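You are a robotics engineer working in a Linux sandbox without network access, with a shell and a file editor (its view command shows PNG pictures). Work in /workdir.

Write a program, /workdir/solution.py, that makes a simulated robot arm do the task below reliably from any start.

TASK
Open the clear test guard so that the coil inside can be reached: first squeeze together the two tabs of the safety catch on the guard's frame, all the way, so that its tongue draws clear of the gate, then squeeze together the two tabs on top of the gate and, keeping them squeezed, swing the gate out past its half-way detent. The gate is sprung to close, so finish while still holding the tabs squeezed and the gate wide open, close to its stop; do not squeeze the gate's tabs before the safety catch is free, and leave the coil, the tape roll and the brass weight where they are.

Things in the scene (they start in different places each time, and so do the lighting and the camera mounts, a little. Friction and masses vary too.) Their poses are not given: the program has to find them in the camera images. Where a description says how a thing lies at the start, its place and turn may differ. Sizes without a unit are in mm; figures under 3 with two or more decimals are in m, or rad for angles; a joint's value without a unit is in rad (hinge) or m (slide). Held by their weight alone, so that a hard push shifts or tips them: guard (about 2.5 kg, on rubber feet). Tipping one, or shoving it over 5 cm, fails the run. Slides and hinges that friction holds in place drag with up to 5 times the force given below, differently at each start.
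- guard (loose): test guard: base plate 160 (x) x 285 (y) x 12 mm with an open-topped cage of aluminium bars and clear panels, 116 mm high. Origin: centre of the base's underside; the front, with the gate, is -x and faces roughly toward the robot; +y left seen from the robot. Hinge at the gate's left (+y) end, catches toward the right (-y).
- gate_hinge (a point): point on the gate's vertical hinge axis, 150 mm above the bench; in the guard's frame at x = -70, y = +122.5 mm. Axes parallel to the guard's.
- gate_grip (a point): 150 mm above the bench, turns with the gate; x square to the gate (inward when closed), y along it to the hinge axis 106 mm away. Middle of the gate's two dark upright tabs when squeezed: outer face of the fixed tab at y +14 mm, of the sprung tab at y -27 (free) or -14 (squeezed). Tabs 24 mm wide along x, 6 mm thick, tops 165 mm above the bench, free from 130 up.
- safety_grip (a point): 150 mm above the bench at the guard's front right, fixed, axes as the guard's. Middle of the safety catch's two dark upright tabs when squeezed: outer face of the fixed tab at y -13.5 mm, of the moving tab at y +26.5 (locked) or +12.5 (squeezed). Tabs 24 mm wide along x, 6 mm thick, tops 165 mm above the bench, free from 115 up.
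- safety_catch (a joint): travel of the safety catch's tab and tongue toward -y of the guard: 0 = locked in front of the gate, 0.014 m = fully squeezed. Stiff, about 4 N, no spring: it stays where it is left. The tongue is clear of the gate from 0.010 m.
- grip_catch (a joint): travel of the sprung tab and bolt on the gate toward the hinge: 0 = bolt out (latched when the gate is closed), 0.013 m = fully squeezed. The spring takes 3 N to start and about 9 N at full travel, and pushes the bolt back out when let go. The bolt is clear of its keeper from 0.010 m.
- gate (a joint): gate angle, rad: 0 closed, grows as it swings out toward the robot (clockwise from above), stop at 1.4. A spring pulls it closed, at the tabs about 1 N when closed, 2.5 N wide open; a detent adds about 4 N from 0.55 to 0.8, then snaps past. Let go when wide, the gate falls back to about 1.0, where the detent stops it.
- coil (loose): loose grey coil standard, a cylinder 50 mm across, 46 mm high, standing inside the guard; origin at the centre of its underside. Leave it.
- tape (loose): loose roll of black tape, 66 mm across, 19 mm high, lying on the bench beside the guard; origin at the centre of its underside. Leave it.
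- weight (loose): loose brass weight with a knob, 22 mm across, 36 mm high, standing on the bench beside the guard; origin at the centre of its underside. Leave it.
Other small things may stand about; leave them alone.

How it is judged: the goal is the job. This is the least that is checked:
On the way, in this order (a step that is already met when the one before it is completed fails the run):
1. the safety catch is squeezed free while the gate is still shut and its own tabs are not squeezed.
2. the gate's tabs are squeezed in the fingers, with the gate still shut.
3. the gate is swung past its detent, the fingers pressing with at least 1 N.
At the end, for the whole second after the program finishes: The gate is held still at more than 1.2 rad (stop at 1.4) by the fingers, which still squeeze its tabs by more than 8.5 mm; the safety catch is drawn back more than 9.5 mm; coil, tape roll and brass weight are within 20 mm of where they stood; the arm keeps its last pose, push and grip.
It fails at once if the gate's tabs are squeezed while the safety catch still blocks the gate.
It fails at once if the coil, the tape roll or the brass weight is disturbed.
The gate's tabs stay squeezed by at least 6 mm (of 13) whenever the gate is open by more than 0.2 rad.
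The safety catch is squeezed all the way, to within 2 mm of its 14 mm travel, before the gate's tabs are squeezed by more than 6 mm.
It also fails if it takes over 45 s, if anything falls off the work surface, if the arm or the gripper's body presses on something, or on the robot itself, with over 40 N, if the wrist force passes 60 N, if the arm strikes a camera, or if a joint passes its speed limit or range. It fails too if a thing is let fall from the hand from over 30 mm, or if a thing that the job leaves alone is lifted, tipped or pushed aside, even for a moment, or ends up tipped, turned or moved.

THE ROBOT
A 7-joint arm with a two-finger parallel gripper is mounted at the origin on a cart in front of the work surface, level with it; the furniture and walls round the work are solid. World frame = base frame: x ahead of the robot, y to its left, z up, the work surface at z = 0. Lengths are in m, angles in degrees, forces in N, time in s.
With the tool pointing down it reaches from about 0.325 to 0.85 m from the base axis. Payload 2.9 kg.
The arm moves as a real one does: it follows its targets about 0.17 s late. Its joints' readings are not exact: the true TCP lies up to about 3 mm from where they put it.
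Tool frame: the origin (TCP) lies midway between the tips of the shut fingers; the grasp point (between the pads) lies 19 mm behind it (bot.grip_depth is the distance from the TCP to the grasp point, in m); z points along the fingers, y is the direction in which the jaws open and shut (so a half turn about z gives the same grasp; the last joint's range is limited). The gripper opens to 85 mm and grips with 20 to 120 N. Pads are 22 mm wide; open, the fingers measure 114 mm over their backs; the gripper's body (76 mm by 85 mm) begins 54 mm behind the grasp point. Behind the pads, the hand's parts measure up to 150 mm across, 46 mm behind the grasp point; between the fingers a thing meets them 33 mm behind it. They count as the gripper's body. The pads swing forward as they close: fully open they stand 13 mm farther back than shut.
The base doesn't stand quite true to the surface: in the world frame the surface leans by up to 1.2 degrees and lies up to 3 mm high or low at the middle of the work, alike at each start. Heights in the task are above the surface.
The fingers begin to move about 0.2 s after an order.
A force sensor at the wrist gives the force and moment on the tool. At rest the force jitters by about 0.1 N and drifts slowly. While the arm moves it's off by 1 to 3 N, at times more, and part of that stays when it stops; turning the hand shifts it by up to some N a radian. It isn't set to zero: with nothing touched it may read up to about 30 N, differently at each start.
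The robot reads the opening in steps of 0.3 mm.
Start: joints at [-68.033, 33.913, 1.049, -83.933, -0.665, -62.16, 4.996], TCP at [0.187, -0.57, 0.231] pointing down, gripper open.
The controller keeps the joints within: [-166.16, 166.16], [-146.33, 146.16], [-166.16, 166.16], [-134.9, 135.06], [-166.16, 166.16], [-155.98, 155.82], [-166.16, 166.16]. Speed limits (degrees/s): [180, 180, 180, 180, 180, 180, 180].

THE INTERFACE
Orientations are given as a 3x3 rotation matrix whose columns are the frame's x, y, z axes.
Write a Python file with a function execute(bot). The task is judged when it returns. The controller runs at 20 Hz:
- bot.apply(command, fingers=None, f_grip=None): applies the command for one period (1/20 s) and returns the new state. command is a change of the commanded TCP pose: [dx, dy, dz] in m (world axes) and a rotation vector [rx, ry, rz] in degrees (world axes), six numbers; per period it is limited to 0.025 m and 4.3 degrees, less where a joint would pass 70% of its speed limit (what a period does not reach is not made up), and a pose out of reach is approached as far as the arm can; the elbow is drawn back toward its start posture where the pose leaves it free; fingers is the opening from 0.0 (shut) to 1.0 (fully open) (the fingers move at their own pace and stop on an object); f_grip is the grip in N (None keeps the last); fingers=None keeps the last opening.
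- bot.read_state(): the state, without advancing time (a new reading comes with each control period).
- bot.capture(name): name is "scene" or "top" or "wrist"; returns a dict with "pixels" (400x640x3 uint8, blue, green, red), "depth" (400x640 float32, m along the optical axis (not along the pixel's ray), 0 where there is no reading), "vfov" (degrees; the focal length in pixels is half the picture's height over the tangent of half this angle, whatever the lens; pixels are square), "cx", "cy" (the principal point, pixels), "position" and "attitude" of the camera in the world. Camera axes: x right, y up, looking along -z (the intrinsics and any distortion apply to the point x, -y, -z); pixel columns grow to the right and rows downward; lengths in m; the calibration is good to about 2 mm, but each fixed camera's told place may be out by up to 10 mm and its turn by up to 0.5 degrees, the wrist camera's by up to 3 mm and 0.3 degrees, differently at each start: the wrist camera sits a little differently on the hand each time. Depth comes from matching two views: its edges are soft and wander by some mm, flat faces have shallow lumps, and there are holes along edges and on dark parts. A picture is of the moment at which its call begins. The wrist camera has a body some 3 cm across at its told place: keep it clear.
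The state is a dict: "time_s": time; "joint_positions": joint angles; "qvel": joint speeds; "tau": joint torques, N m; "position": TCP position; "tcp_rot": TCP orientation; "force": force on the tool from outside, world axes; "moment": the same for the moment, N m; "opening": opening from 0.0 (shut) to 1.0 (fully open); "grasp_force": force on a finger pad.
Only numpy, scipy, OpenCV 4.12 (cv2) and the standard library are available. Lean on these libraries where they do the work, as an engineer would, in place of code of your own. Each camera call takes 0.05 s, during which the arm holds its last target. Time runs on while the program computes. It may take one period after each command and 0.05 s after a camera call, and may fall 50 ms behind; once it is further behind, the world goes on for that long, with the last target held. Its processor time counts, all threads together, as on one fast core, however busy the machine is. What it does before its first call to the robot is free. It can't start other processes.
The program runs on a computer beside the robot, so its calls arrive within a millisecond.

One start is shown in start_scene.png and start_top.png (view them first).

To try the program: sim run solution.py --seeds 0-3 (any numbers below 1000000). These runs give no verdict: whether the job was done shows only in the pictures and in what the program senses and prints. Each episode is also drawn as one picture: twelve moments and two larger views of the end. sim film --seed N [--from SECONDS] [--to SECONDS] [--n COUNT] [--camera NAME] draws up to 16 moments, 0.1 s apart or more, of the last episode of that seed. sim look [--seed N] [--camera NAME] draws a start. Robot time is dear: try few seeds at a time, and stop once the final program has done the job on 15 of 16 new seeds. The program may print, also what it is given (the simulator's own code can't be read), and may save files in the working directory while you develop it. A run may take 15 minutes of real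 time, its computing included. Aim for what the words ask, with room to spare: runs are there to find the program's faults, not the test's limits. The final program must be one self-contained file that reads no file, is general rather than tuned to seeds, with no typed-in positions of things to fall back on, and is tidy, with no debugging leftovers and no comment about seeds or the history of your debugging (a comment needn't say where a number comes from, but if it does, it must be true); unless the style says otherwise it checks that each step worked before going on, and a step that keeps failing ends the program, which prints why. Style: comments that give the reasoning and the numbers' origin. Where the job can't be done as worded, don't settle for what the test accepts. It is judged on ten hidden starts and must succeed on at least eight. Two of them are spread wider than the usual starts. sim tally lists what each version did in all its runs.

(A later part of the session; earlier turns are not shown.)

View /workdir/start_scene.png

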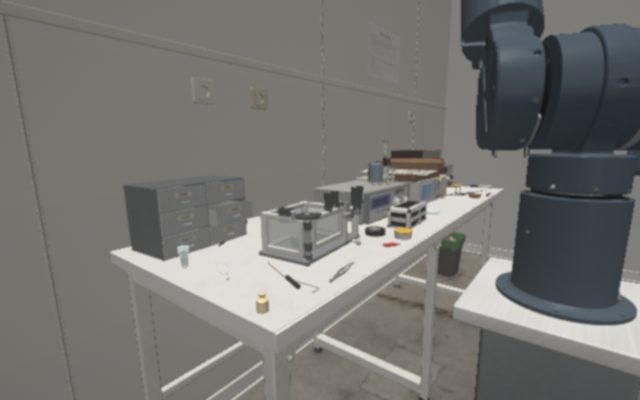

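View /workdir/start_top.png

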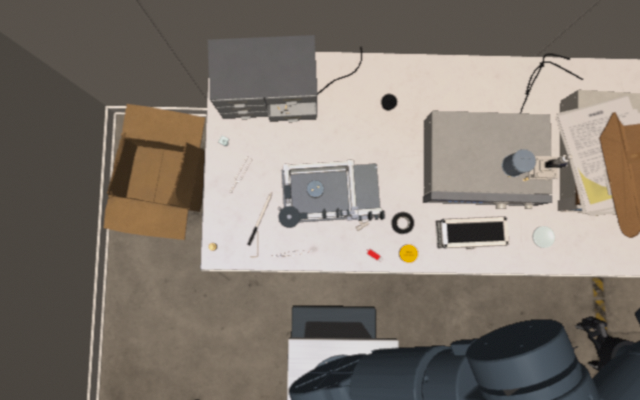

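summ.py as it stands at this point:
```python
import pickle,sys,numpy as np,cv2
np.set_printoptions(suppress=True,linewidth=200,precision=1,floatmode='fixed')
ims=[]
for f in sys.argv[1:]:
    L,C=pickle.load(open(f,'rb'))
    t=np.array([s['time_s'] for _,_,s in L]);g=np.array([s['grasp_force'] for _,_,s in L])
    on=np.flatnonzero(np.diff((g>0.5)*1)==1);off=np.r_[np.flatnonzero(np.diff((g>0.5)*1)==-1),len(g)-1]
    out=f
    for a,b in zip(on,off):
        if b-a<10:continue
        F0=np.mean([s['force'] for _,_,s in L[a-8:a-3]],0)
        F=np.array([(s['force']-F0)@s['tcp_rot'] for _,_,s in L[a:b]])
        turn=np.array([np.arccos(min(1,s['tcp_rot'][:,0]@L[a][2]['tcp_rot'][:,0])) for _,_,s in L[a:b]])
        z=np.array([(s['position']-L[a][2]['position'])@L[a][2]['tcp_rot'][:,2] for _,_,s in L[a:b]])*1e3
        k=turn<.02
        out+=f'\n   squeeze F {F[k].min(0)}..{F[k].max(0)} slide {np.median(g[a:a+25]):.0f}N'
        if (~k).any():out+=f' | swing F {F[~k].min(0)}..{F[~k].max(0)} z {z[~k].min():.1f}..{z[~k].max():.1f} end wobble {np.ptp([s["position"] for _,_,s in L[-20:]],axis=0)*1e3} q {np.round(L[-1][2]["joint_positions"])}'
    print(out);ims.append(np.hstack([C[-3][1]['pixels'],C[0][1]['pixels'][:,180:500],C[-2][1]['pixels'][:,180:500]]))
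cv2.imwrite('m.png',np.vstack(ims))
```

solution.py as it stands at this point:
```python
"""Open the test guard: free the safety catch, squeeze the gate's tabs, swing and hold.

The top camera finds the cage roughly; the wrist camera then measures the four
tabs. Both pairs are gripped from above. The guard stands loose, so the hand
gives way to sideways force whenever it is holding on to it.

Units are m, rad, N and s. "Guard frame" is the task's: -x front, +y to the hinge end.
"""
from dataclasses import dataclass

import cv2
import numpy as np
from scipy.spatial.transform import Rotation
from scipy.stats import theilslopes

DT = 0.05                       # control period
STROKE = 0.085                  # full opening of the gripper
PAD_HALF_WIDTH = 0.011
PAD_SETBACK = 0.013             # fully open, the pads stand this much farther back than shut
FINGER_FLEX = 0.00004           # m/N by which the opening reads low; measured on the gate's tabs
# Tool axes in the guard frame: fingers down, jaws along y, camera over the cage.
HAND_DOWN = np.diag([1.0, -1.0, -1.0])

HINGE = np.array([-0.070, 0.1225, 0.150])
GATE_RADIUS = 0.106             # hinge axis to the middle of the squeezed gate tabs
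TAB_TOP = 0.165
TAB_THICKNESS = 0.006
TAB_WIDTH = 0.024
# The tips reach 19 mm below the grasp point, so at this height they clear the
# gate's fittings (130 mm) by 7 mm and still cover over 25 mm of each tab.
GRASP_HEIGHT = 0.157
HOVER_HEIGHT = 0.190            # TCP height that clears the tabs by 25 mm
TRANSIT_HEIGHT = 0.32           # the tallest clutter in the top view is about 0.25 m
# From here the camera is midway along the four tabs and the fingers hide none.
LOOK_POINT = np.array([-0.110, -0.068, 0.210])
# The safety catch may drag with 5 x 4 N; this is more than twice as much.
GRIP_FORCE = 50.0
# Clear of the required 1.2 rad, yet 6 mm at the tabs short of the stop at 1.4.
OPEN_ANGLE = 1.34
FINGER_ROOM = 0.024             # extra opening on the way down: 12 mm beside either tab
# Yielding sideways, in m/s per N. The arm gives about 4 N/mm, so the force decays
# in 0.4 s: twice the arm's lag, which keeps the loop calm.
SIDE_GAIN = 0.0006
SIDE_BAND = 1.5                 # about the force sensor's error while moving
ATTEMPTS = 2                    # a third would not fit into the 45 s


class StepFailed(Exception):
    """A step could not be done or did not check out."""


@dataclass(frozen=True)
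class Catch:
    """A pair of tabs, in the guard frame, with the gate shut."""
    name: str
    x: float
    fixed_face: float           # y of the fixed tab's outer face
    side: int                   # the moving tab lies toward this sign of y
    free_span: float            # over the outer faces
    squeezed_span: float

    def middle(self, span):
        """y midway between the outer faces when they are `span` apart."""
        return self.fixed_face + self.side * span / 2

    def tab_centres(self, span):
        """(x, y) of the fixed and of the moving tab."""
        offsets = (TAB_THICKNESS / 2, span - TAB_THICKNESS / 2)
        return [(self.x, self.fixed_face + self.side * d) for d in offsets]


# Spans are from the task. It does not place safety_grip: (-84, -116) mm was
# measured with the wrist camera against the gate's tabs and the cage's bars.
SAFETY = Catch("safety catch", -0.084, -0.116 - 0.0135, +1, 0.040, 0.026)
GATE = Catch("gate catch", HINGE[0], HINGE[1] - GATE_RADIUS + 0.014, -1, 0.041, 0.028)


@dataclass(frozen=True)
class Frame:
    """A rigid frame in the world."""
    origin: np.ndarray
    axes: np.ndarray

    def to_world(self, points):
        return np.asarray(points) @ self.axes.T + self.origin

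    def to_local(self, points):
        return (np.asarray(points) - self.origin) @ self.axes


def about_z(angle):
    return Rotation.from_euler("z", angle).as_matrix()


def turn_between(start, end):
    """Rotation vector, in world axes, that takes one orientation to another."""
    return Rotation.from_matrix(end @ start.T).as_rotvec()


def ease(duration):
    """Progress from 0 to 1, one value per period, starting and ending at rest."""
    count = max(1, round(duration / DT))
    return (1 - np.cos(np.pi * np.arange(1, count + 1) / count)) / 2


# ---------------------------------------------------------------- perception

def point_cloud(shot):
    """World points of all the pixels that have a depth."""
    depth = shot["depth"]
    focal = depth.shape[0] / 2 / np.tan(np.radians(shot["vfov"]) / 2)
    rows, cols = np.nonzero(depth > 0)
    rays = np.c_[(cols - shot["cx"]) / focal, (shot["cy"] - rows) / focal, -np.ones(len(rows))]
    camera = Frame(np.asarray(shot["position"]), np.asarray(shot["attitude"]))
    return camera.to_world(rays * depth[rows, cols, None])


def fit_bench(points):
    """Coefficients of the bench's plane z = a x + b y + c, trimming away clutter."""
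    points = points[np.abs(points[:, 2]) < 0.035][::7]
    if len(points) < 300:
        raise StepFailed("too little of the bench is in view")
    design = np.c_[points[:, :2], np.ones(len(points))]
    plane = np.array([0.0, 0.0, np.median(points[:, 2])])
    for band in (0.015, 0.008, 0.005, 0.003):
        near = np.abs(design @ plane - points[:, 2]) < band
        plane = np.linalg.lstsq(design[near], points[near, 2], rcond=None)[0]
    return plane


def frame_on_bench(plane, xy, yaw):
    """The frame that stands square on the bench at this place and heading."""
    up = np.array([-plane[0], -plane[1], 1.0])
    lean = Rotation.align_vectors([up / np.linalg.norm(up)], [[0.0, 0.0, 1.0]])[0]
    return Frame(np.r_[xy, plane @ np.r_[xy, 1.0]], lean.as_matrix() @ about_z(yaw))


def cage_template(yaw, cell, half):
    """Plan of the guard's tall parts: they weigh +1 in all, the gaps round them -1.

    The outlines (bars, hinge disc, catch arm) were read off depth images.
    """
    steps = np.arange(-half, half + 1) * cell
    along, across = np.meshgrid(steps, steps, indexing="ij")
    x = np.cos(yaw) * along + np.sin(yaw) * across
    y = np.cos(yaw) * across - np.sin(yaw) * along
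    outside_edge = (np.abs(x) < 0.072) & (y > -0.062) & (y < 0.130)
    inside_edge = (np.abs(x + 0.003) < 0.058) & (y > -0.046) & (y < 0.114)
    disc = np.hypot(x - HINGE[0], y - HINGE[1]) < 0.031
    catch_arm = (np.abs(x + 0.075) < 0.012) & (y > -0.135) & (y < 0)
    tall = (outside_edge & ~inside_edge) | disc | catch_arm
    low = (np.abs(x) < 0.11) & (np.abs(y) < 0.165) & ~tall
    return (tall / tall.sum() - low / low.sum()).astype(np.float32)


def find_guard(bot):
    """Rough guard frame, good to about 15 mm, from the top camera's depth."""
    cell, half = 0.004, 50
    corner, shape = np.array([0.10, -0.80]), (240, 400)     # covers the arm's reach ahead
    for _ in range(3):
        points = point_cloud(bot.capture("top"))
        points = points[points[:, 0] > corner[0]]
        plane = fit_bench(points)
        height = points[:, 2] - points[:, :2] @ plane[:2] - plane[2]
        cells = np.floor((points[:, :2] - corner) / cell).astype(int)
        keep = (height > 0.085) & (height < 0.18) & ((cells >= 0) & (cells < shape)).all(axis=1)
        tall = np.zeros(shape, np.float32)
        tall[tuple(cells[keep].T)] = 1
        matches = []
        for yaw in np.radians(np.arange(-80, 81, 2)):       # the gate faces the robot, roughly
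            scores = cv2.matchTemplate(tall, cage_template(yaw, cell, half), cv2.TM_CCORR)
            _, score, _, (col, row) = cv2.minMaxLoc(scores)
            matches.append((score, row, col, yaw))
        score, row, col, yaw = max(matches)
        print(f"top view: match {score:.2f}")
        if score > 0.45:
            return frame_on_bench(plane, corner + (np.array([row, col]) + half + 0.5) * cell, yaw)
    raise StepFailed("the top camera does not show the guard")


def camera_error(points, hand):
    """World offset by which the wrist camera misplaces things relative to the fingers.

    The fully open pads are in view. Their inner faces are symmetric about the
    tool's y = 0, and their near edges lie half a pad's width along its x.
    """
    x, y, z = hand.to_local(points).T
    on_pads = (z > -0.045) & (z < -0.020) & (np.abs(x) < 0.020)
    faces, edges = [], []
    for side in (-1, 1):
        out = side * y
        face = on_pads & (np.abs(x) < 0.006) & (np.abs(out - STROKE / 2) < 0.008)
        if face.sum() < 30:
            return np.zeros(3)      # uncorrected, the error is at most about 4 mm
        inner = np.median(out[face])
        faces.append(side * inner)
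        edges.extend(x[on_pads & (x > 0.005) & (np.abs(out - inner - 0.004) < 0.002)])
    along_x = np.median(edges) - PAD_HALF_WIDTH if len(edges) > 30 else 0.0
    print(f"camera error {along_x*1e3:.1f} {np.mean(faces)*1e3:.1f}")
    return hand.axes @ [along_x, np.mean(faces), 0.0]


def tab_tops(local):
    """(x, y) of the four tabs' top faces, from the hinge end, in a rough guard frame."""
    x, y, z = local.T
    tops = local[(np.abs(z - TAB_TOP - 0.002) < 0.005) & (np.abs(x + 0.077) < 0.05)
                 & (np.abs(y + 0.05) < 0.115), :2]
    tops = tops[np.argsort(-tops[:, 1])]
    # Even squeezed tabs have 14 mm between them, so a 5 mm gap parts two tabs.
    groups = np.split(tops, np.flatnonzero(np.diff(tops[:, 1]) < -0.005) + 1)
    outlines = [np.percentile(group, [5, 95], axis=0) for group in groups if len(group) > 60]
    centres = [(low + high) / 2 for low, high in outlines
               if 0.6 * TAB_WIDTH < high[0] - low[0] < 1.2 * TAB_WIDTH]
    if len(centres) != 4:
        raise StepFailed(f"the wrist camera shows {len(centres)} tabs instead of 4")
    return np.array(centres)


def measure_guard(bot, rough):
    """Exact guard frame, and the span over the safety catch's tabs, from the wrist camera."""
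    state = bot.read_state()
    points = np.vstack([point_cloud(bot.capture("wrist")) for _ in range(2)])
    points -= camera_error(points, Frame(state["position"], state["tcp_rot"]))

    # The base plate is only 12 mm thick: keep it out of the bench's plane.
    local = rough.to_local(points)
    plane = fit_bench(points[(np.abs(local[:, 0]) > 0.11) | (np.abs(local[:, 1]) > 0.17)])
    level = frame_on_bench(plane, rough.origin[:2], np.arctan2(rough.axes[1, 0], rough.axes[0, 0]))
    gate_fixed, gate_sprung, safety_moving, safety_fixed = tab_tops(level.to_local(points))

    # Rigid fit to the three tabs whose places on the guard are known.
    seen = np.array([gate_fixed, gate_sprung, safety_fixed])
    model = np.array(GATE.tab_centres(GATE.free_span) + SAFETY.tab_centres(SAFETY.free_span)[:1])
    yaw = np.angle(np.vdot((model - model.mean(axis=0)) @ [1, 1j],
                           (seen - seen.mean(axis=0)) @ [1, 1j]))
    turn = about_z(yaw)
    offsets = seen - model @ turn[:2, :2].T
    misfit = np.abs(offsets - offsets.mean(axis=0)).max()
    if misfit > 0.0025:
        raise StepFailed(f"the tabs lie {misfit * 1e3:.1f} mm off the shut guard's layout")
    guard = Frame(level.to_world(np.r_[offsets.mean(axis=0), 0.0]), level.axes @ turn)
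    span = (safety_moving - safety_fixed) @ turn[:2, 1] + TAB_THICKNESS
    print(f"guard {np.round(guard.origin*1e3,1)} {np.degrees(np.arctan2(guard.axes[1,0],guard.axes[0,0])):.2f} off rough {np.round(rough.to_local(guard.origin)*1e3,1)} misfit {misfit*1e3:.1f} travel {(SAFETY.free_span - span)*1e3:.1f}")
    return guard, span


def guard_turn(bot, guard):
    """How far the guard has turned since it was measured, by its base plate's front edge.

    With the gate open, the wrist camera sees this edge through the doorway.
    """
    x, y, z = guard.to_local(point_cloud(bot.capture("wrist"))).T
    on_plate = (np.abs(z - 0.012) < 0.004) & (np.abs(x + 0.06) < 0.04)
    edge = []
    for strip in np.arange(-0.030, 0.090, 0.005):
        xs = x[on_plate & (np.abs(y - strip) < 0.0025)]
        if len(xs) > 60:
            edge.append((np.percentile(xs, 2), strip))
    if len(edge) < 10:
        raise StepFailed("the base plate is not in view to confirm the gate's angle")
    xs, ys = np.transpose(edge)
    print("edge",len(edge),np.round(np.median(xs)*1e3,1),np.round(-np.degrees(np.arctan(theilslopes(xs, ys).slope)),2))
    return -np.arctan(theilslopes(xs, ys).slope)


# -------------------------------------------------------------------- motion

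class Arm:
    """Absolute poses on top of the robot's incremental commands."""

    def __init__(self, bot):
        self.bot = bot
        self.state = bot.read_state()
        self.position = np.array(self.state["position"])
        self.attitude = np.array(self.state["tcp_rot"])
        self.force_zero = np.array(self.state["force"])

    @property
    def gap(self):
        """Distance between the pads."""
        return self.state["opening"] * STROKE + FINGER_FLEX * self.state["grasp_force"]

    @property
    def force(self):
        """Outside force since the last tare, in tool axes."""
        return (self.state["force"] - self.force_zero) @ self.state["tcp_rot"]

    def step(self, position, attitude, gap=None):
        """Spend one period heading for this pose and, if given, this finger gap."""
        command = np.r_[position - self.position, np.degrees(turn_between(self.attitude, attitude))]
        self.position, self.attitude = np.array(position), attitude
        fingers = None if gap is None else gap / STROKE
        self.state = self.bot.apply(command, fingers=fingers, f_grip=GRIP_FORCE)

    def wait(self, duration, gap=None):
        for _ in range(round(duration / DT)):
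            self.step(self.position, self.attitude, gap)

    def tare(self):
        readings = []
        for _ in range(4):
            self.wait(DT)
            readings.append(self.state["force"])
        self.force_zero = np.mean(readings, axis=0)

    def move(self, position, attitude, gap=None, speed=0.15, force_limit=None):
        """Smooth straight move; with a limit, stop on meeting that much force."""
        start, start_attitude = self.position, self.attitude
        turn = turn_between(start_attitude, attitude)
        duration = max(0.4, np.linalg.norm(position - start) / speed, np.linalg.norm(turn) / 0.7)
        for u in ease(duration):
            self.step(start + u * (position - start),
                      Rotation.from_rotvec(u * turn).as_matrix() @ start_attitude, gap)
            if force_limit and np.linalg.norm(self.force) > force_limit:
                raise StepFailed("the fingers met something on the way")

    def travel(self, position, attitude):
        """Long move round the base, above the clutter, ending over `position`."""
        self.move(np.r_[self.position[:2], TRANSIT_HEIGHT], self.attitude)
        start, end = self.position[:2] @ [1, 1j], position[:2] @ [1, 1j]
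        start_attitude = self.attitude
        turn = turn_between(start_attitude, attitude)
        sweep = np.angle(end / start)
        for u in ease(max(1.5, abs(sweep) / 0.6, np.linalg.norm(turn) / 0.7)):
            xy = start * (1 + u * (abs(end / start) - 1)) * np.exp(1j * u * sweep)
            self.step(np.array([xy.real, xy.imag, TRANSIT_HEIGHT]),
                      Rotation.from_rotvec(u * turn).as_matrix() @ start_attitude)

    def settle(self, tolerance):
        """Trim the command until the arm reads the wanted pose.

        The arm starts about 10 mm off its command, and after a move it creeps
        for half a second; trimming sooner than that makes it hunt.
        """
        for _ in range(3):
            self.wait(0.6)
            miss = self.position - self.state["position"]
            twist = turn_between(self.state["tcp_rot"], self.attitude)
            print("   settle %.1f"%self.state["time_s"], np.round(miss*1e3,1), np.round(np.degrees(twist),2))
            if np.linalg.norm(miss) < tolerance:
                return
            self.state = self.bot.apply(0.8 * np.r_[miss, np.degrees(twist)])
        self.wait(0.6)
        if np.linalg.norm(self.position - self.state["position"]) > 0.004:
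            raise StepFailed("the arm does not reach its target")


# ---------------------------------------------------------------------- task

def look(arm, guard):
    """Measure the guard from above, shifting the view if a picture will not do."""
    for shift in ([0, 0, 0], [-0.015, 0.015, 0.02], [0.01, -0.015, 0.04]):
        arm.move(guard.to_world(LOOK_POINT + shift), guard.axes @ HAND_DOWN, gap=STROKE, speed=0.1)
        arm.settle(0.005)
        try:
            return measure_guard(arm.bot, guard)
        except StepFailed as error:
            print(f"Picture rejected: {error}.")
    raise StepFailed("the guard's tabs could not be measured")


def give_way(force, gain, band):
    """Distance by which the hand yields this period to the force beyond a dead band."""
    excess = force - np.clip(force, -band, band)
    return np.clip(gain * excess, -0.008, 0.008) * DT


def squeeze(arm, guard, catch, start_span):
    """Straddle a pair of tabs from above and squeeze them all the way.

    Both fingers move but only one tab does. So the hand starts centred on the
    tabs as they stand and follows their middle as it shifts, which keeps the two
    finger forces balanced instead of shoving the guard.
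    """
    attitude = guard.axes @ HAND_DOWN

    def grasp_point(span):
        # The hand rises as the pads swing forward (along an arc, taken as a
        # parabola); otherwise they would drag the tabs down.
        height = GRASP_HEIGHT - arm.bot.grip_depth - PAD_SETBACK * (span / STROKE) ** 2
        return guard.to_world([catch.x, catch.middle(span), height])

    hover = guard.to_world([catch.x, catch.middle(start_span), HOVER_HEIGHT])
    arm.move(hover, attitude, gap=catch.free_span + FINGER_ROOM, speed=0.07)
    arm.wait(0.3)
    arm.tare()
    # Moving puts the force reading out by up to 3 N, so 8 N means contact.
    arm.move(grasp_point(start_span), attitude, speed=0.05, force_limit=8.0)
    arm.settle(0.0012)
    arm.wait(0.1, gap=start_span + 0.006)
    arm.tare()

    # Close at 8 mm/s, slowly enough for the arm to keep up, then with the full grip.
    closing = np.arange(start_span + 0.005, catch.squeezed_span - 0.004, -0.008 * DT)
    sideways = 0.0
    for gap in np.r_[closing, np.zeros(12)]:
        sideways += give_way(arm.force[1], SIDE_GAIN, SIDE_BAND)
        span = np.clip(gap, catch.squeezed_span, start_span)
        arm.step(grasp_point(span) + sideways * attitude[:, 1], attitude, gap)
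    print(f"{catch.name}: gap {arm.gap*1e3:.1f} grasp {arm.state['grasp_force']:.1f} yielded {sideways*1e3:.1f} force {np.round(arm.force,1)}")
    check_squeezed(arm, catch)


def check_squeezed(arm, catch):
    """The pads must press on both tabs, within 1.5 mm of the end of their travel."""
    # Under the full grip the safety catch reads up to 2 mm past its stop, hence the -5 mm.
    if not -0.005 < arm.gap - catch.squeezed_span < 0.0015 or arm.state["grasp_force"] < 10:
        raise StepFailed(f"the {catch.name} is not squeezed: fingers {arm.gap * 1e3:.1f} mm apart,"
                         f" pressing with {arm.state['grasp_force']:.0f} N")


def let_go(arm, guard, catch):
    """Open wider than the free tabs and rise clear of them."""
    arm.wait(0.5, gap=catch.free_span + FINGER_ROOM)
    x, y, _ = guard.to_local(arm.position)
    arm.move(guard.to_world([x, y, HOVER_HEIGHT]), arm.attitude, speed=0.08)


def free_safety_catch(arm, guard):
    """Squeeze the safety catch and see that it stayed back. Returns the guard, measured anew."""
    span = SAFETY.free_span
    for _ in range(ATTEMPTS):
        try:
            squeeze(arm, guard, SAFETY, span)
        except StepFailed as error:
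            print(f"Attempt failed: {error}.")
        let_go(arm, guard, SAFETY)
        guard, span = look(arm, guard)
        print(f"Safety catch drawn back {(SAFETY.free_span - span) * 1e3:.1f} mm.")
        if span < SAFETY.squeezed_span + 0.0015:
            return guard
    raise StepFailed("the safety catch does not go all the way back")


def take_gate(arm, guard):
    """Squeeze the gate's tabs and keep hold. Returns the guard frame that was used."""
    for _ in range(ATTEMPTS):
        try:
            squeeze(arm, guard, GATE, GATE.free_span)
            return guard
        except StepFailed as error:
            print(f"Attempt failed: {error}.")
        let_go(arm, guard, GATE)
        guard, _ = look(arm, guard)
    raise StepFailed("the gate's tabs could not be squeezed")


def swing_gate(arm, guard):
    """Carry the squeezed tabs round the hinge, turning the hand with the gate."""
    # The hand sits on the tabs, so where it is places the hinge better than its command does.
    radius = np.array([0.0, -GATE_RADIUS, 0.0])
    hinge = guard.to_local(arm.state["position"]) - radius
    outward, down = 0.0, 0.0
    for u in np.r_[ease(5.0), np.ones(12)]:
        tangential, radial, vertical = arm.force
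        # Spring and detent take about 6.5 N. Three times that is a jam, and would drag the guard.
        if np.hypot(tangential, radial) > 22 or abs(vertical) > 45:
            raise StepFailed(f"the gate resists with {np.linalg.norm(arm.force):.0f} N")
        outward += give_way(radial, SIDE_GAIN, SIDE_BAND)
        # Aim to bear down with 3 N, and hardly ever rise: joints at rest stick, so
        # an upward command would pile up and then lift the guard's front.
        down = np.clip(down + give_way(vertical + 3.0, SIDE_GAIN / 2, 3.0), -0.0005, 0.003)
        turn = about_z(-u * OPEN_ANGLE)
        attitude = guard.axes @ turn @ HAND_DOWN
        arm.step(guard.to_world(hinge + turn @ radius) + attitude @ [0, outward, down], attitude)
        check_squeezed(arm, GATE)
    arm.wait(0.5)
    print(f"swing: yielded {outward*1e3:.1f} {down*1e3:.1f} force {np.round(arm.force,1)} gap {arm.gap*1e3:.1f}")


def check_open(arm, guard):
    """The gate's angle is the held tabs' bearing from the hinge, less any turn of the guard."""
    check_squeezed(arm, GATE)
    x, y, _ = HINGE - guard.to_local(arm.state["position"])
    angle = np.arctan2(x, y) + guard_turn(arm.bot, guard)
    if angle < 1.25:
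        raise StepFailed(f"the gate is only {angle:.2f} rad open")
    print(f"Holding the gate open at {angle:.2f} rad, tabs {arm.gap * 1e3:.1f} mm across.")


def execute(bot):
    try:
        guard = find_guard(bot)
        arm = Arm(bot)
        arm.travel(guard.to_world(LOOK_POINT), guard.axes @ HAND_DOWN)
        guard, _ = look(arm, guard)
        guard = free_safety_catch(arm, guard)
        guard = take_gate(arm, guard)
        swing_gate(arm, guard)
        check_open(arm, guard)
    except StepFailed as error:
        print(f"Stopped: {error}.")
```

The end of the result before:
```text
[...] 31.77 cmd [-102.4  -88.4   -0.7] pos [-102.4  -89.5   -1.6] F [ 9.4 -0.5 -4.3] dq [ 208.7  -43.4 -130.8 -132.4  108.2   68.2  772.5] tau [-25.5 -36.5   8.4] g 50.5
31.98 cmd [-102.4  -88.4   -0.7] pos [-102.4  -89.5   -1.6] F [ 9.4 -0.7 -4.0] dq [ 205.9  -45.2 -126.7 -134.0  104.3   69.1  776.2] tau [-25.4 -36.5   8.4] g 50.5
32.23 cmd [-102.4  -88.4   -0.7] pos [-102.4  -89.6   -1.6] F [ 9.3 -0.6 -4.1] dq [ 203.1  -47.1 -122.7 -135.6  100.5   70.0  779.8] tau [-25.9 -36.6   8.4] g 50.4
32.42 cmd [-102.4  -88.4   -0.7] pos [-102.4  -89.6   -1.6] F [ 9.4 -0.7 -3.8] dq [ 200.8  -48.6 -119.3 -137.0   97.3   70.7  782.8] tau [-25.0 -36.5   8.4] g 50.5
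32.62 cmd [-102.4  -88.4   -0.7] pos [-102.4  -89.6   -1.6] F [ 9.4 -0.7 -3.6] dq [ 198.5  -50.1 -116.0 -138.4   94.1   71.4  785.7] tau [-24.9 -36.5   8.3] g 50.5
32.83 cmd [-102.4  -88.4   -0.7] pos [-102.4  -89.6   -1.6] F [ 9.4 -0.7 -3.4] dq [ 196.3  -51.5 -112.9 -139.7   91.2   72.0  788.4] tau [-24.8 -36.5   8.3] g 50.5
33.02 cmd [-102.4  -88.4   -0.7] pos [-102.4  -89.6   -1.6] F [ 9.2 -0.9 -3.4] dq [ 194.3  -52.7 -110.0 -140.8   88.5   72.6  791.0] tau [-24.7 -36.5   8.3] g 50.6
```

```bash
cd /workdir; python3 - <<'E'
s=open('solution.py').read()
def rep(a,b):
    global s
    assert a in s,a
    s=s.replace(a,b)
rep('''        self.position = np.array(self.state["position"])
        self.attitude = np.array(self.state["tcp_rot"])
''','''        # At rest the arm sags 10 mm off its command and makes that up once it
        # moves, so count from the stated start pose instead of the reading.
        self.position = START_TCP
        self.attitude = about_z(heading(self.state["tcp_rot"])) @ HAND_DOWN
        self.grip = SAFETY.grip
''')
rep("f_grip=GRIP_FORCE","f_grip=self.grip")
rep('''# The safety catch may drag with 5 x 4 N; this is more than twice as much.
GRIP_FORCE = 50.0
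''','')
rep('''DT = 0.05                       # control period
''','''DT = 0.05                       # control period
START_TCP = np.array([0.187, -0.570, 0.231])    # the robot's start pose, from the task
''')
rep("    squeezed_span: float\n","    squeezed_span: float\n    grip: float                 # finger force\n")
rep('''SAFETY = Catch("safety catch", -0.084, -0.116 - 0.0135, +1, 0.040, 0.026)
GATE = Catch("gate catch", HINGE[0], HINGE[1] - GATE_RADIUS + 0.014, -1, 0.041, 0.028)''',
'''# Each grip is over twice what its catch needs (5 x 4 N and 9 N) but not much more,
# so that the pads slip along the tabs before they can wrench the guard.
SAFETY = Catch("safety catch", -0.084, -0.116 - 0.0135, +1, 0.040, 0.026, 45.0)
GATE = Catch("gate catch", HINGE[0], HINGE[1] - GATE_RADIUS + 0.014, -1, 0.041, 0.028, 22.0)''')
rep('''def turn_between''','''def heading(axes):
    """Bearing of a frame's x axis in the world's plan."""
    return np.arctan2(axes[1, 0], axes[0, 0])


def turn_between''')
rep("np.arctan2(rough.axes[1, 0], rough.axes[0, 0])","heading(rough.axes)")
rep("        for u in ease(max(1.5, abs(sweep) / 0.6, np.linalg.norm(turn) / 0.7)):",
'''        length = abs(sweep) * max(abs(start), abs(end)) + abs(abs(end) - abs(start))
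        # Eased, 0.3 m/s on average peaks just under the limit of 25 mm per period.
        for u in ease(max(1.0, length / 0.3, np.linalg.norm(turn) / 0.7)):''')
a=s.index('    def settle(');b=s.index('# ---------------------------------------------------------------------- task')
s=s[:a]+'''    def settle(self, tolerance):
        """Wait for the arm to creep onto its target; trim the command only if it does not."""
        for attempt in range(4):
            self.wait(0.5)
            miss = self.position - self.state["position"]
            print("   settle %.1f"%self.state["time_s"], np.round(miss*1e3,1), np.round(np.degrees(turn_between(self.state["tcp_rot"], self.attitude)),2))
            if np.linalg.norm(miss) < tolerance:
                return
            if attempt > 0:
                self.state = self.bot.apply(np.r_[miss, np.zeros(3)])
        raise StepFailed("the arm does not reach its target")


'''+s[b:]
rep("arm.settle(0.005)","arm.settle(0.006)")
rep("arm.settle(0.0012)","arm.settle(0.0025)")
rep("    attitude = guard.axes @ HAND_DOWN\n\n    def grasp","    attitude = guard.axes @ HAND_DOWN\n    arm.grip = catch.grip\n\n    def grasp")
rep('''    for u in np.r_[ease(5.0), np.ones(12)]:
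''','''    angle, outward, down = 0.0, 0.0, 0.0
    while angle < OPEN_ANGLE:
        angle = min(OPEN_ANGLE, angle + np.interp(angle, SWING_ANGLES, SWING_RATES) * DT)
''')
rep("    outward, down = 0.0, 0.0\n    angle","    angle")
rep("about_z(-u * OPEN_ANGLE)","about_z(-angle)")
rep('''        # Aim to bear down with 3 N, and hardly ever rise: joints at rest stick, so
        # an upward command would pile up and then lift the guard's front.
        down = np.clip(down + give_way(vertical + 3.0, SIDE_GAIN / 2, 3.0), -0.0005, 0.003)
''','''        # Aim to bear down with 4 N, which keeps the guard's front feet on the bench.
        down = np.clip(down + give_way(vertical + 4.0, VERTICAL_GAIN, 2.0), -0.004, 0.004)
''')
rep("abs(vertical) > 45","abs(vertical) > 50")
rep('''ATTEMPTS = 2''','''VERTICAL_GAIN = 0.00018         # likewise, for about 12 N/mm
# Swing rate (rad/s) against angle. As the arm sets off, its joints come unstuck one
# by one and the hand strays some mm up or down; a creep lets the yielding keep up.
SWING_ANGLES = [0.0, 0.08, 0.35, 1.10, OPEN_ANGLE]
SWING_RATES = [0.04, 0.06, 0.35, 0.35, 0.06]
ATTEMPTS = 2''')
open('solution.py','w').write(s)
E
cat solution.py wrap_tail.py > dev.py; rm d/log*; sim run dev.py --seeds 2,3,5 | tee o.txt; python3 summ.py $(grep -o 'd/log.*pkl' o.txt)
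```

```text
seed 2: ran (31.12 s, 0.27 s of it while the program computed)
  peaks (forces smoothed over 0.04 s; joint_speed as a share of its limit): {'wrist_N': 26.98, 'joint_speed': 0.19}
  printed:
    top view: match 0.72
       settle 4.9 [4.  0.3 1.5] [ 0.03 -0.37  0.03]
    camera error -1.9 0.8
    guard [635.3  51.7  -1.4] 6.00 off rough [-10.9  -1.2  -8.1] misfit 0.7 travel 1.7
       settle 8.0 [1.4 0.1 0.1] [ 0.   -0.1   0.05]
    safety catch: gap 24.6 grasp 44.2 yielded 0.3 force [-1.5  2.4  1.4]
       settle 14.0 [ 0.2  0.6 -1.2] [0.01 0.03 0.1 ]
    camera error -2.3 0.8
    guard [634.8  51.3  -1.4] 5.63 off rough [-0.5 -0.3  0. ] misfit 0.6 travel 14.1
    Safety catch drawn back 14.1 mm.
       settle 17.6 [-0.1  0.4 -0.6] [-0.    0.04  0.07]
    gate catch: gap 28.0 grasp 20.4 yielded -1.7 force [ -2.1  -3.  -17.6]
    swing: yielded -1.2 -1.7 force [ 1.1 -2.5 15.4] gap 27.9
    edge 23 -82.9 -0.98
    Holding the gate open at 1.35 rad, tabs 27.9 mm across.
    d/log_85380.pkl
seed 3: ran (31.15 s, 0.25 s of it while the program computed)
  peaks (forces smoothed over 0.04 s; joint_speed as a share of its limit): {'wrist_N': 21.94, 'joint_speed': 0.18}
  printed:
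    top view: match 0.69
       settle 5.0 [3.8 0.2 1.3] [ 0.02 -0.33  0.02]
    camera error 0.3 0.9
    guard [573.8  74.5  -0.9] 20.45 off rough [-1.   9.4 -5.1] misfit 0.4 travel 1.5
       settle 8.0 [1.7 0.1 0.2] [ 0.   -0.12  0.04]
    safety catch: gap 24.6 grasp 44.2 yielded 0.8 force [3.8 0.7 2.1]
       settle 14.0 [ 0.2  0.6 -1.4] [0.01 0.03 0.08]
    camera error -0.1 0.7
    guard [573.3  74.3  -0.9] 20.19 off rough [-0.5  0.   0. ] misfit 0.3 travel 14.0
    Safety catch drawn back 14.0 mm.
       settle 17.6 [-0.1  0.1 -0.7] [-0.    0.05  0.04]
    gate catch: gap 28.0 grasp 20.5 yielded -1.1 force [ -4.5  -1.6 -16.5]
    swing: yielded -1.0 0.8 force [-0.8  1.6 -6.4] gap 28.0
    edge 23 -79.5 -0.39
    Holding the gate open at 1.35 rad, tabs 28.0 mm across.
    d/log_33026.pkl
seed 5: ran (32.01 s, 0.26 s of it while the program computed)
  peaks (forces smoothed over 0.04 s; joint_speed as a share of its limit): {'wrist_N': 28.09, 'joint_speed': 0.21}
  printed:
    top view: match 0.72
       settle 5.7 [3.5 1.6 1.4] [ 0.16 -0.31  0.02]
    camera error 1.7 1.3
    guard [651.5 239.6  -4.9] -5.24 off rough [-2.2 -2.7  0.7] misfit 0.1 travel 0.8
       settle 8.8 [1.2 0.5 0.1] [ 0.03 -0.09  0.04]
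    safety catch: gap 24.9 grasp 44.5 yielded 0.5 force [1.  3.8 5.9]
       settle 14.9 [-0.2  1.2 -0.7] [0.02 0.04 0.13]
    camera error 1.6 1.4
    guard [651.2 239.8  -4.9] -5.51 off rough [-0.3  0.1 -0. ] misfit 0.3 travel 14.2
    Safety catch drawn back 14.2 mm.
       settle 18.5 [-0.2  0.4 -0.5] [-0.01  0.02  0.08]
    gate catch: gap 28.0 grasp 20.5 yielded -3.9 force [ -4.2  -1.5 -17. ]
    swing: yielded 1.2 -1.6 force [  6.5   9.1 -10.8] gap 27.7
    edge 24 -82.8 -0.63
    Holding the gate open at 1.36 rad, tabs 27.7 mm across.
    d/log_60886.pkl
seed 2 drawn, picture: /workdir/pics/film_14_2.png
seed 3 drawn, picture: /workdir/pics/film_14_3.png
seed 5 drawn, picture: /workdir/pics/film_14_5.png
3 run
d/log_85380.pkl
   squeeze F [-2.4 -4.1 -3.2]..[5.2 4.5 7.9] slide 10N
   squeeze F [ -2.9  -6.0 -19.1]..[ 0.0 -0.0  0.0] slide 4N | swing F [ -4.6  -4.0 -26.5]..[ 3.9  2.5 16.6] z -4.4..-1.0 end wobble [0.2 1.6 0.1] q [  31.0   34.0  -12.0 -106.0    9.0  -42.0   85.0]
d/log_33026.pkl
   squeeze F [-1.1 -1.5 -1.0]..[5.6 3.8 6.7] slide 12N
   squeeze F [ -5.5  -4.9 -19.9]..[-0.1  0.4  0.2] slide 5N | swing F [ -7.2  -4.6 -21.2]..[ 3.1  2.2 16.9] z -3.0..-1.1 end wobble [0.0 0.1 0.0] q [  36.0   30.0  -17.0 -117.0   13.0  -36.0   67.0]
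d/log_60886.pkl
   squeeze F [-2.0  0.2 -0.4]..[4.6 4.1 7.0] slide 12N
   squeeze F [ -6.0  -8.0 -17.8]..[1.1 3.9 0.2] slide 8N | swing F [ -5.7  -4.9 -26.9]..[ 7.0 15.0 15.1] z -2.7..-0.7 end wobble [1.4 1.0 0.3] q [ 43.0  43.0  -4.0 -85.0   3.0 -53.0 121.0]
```

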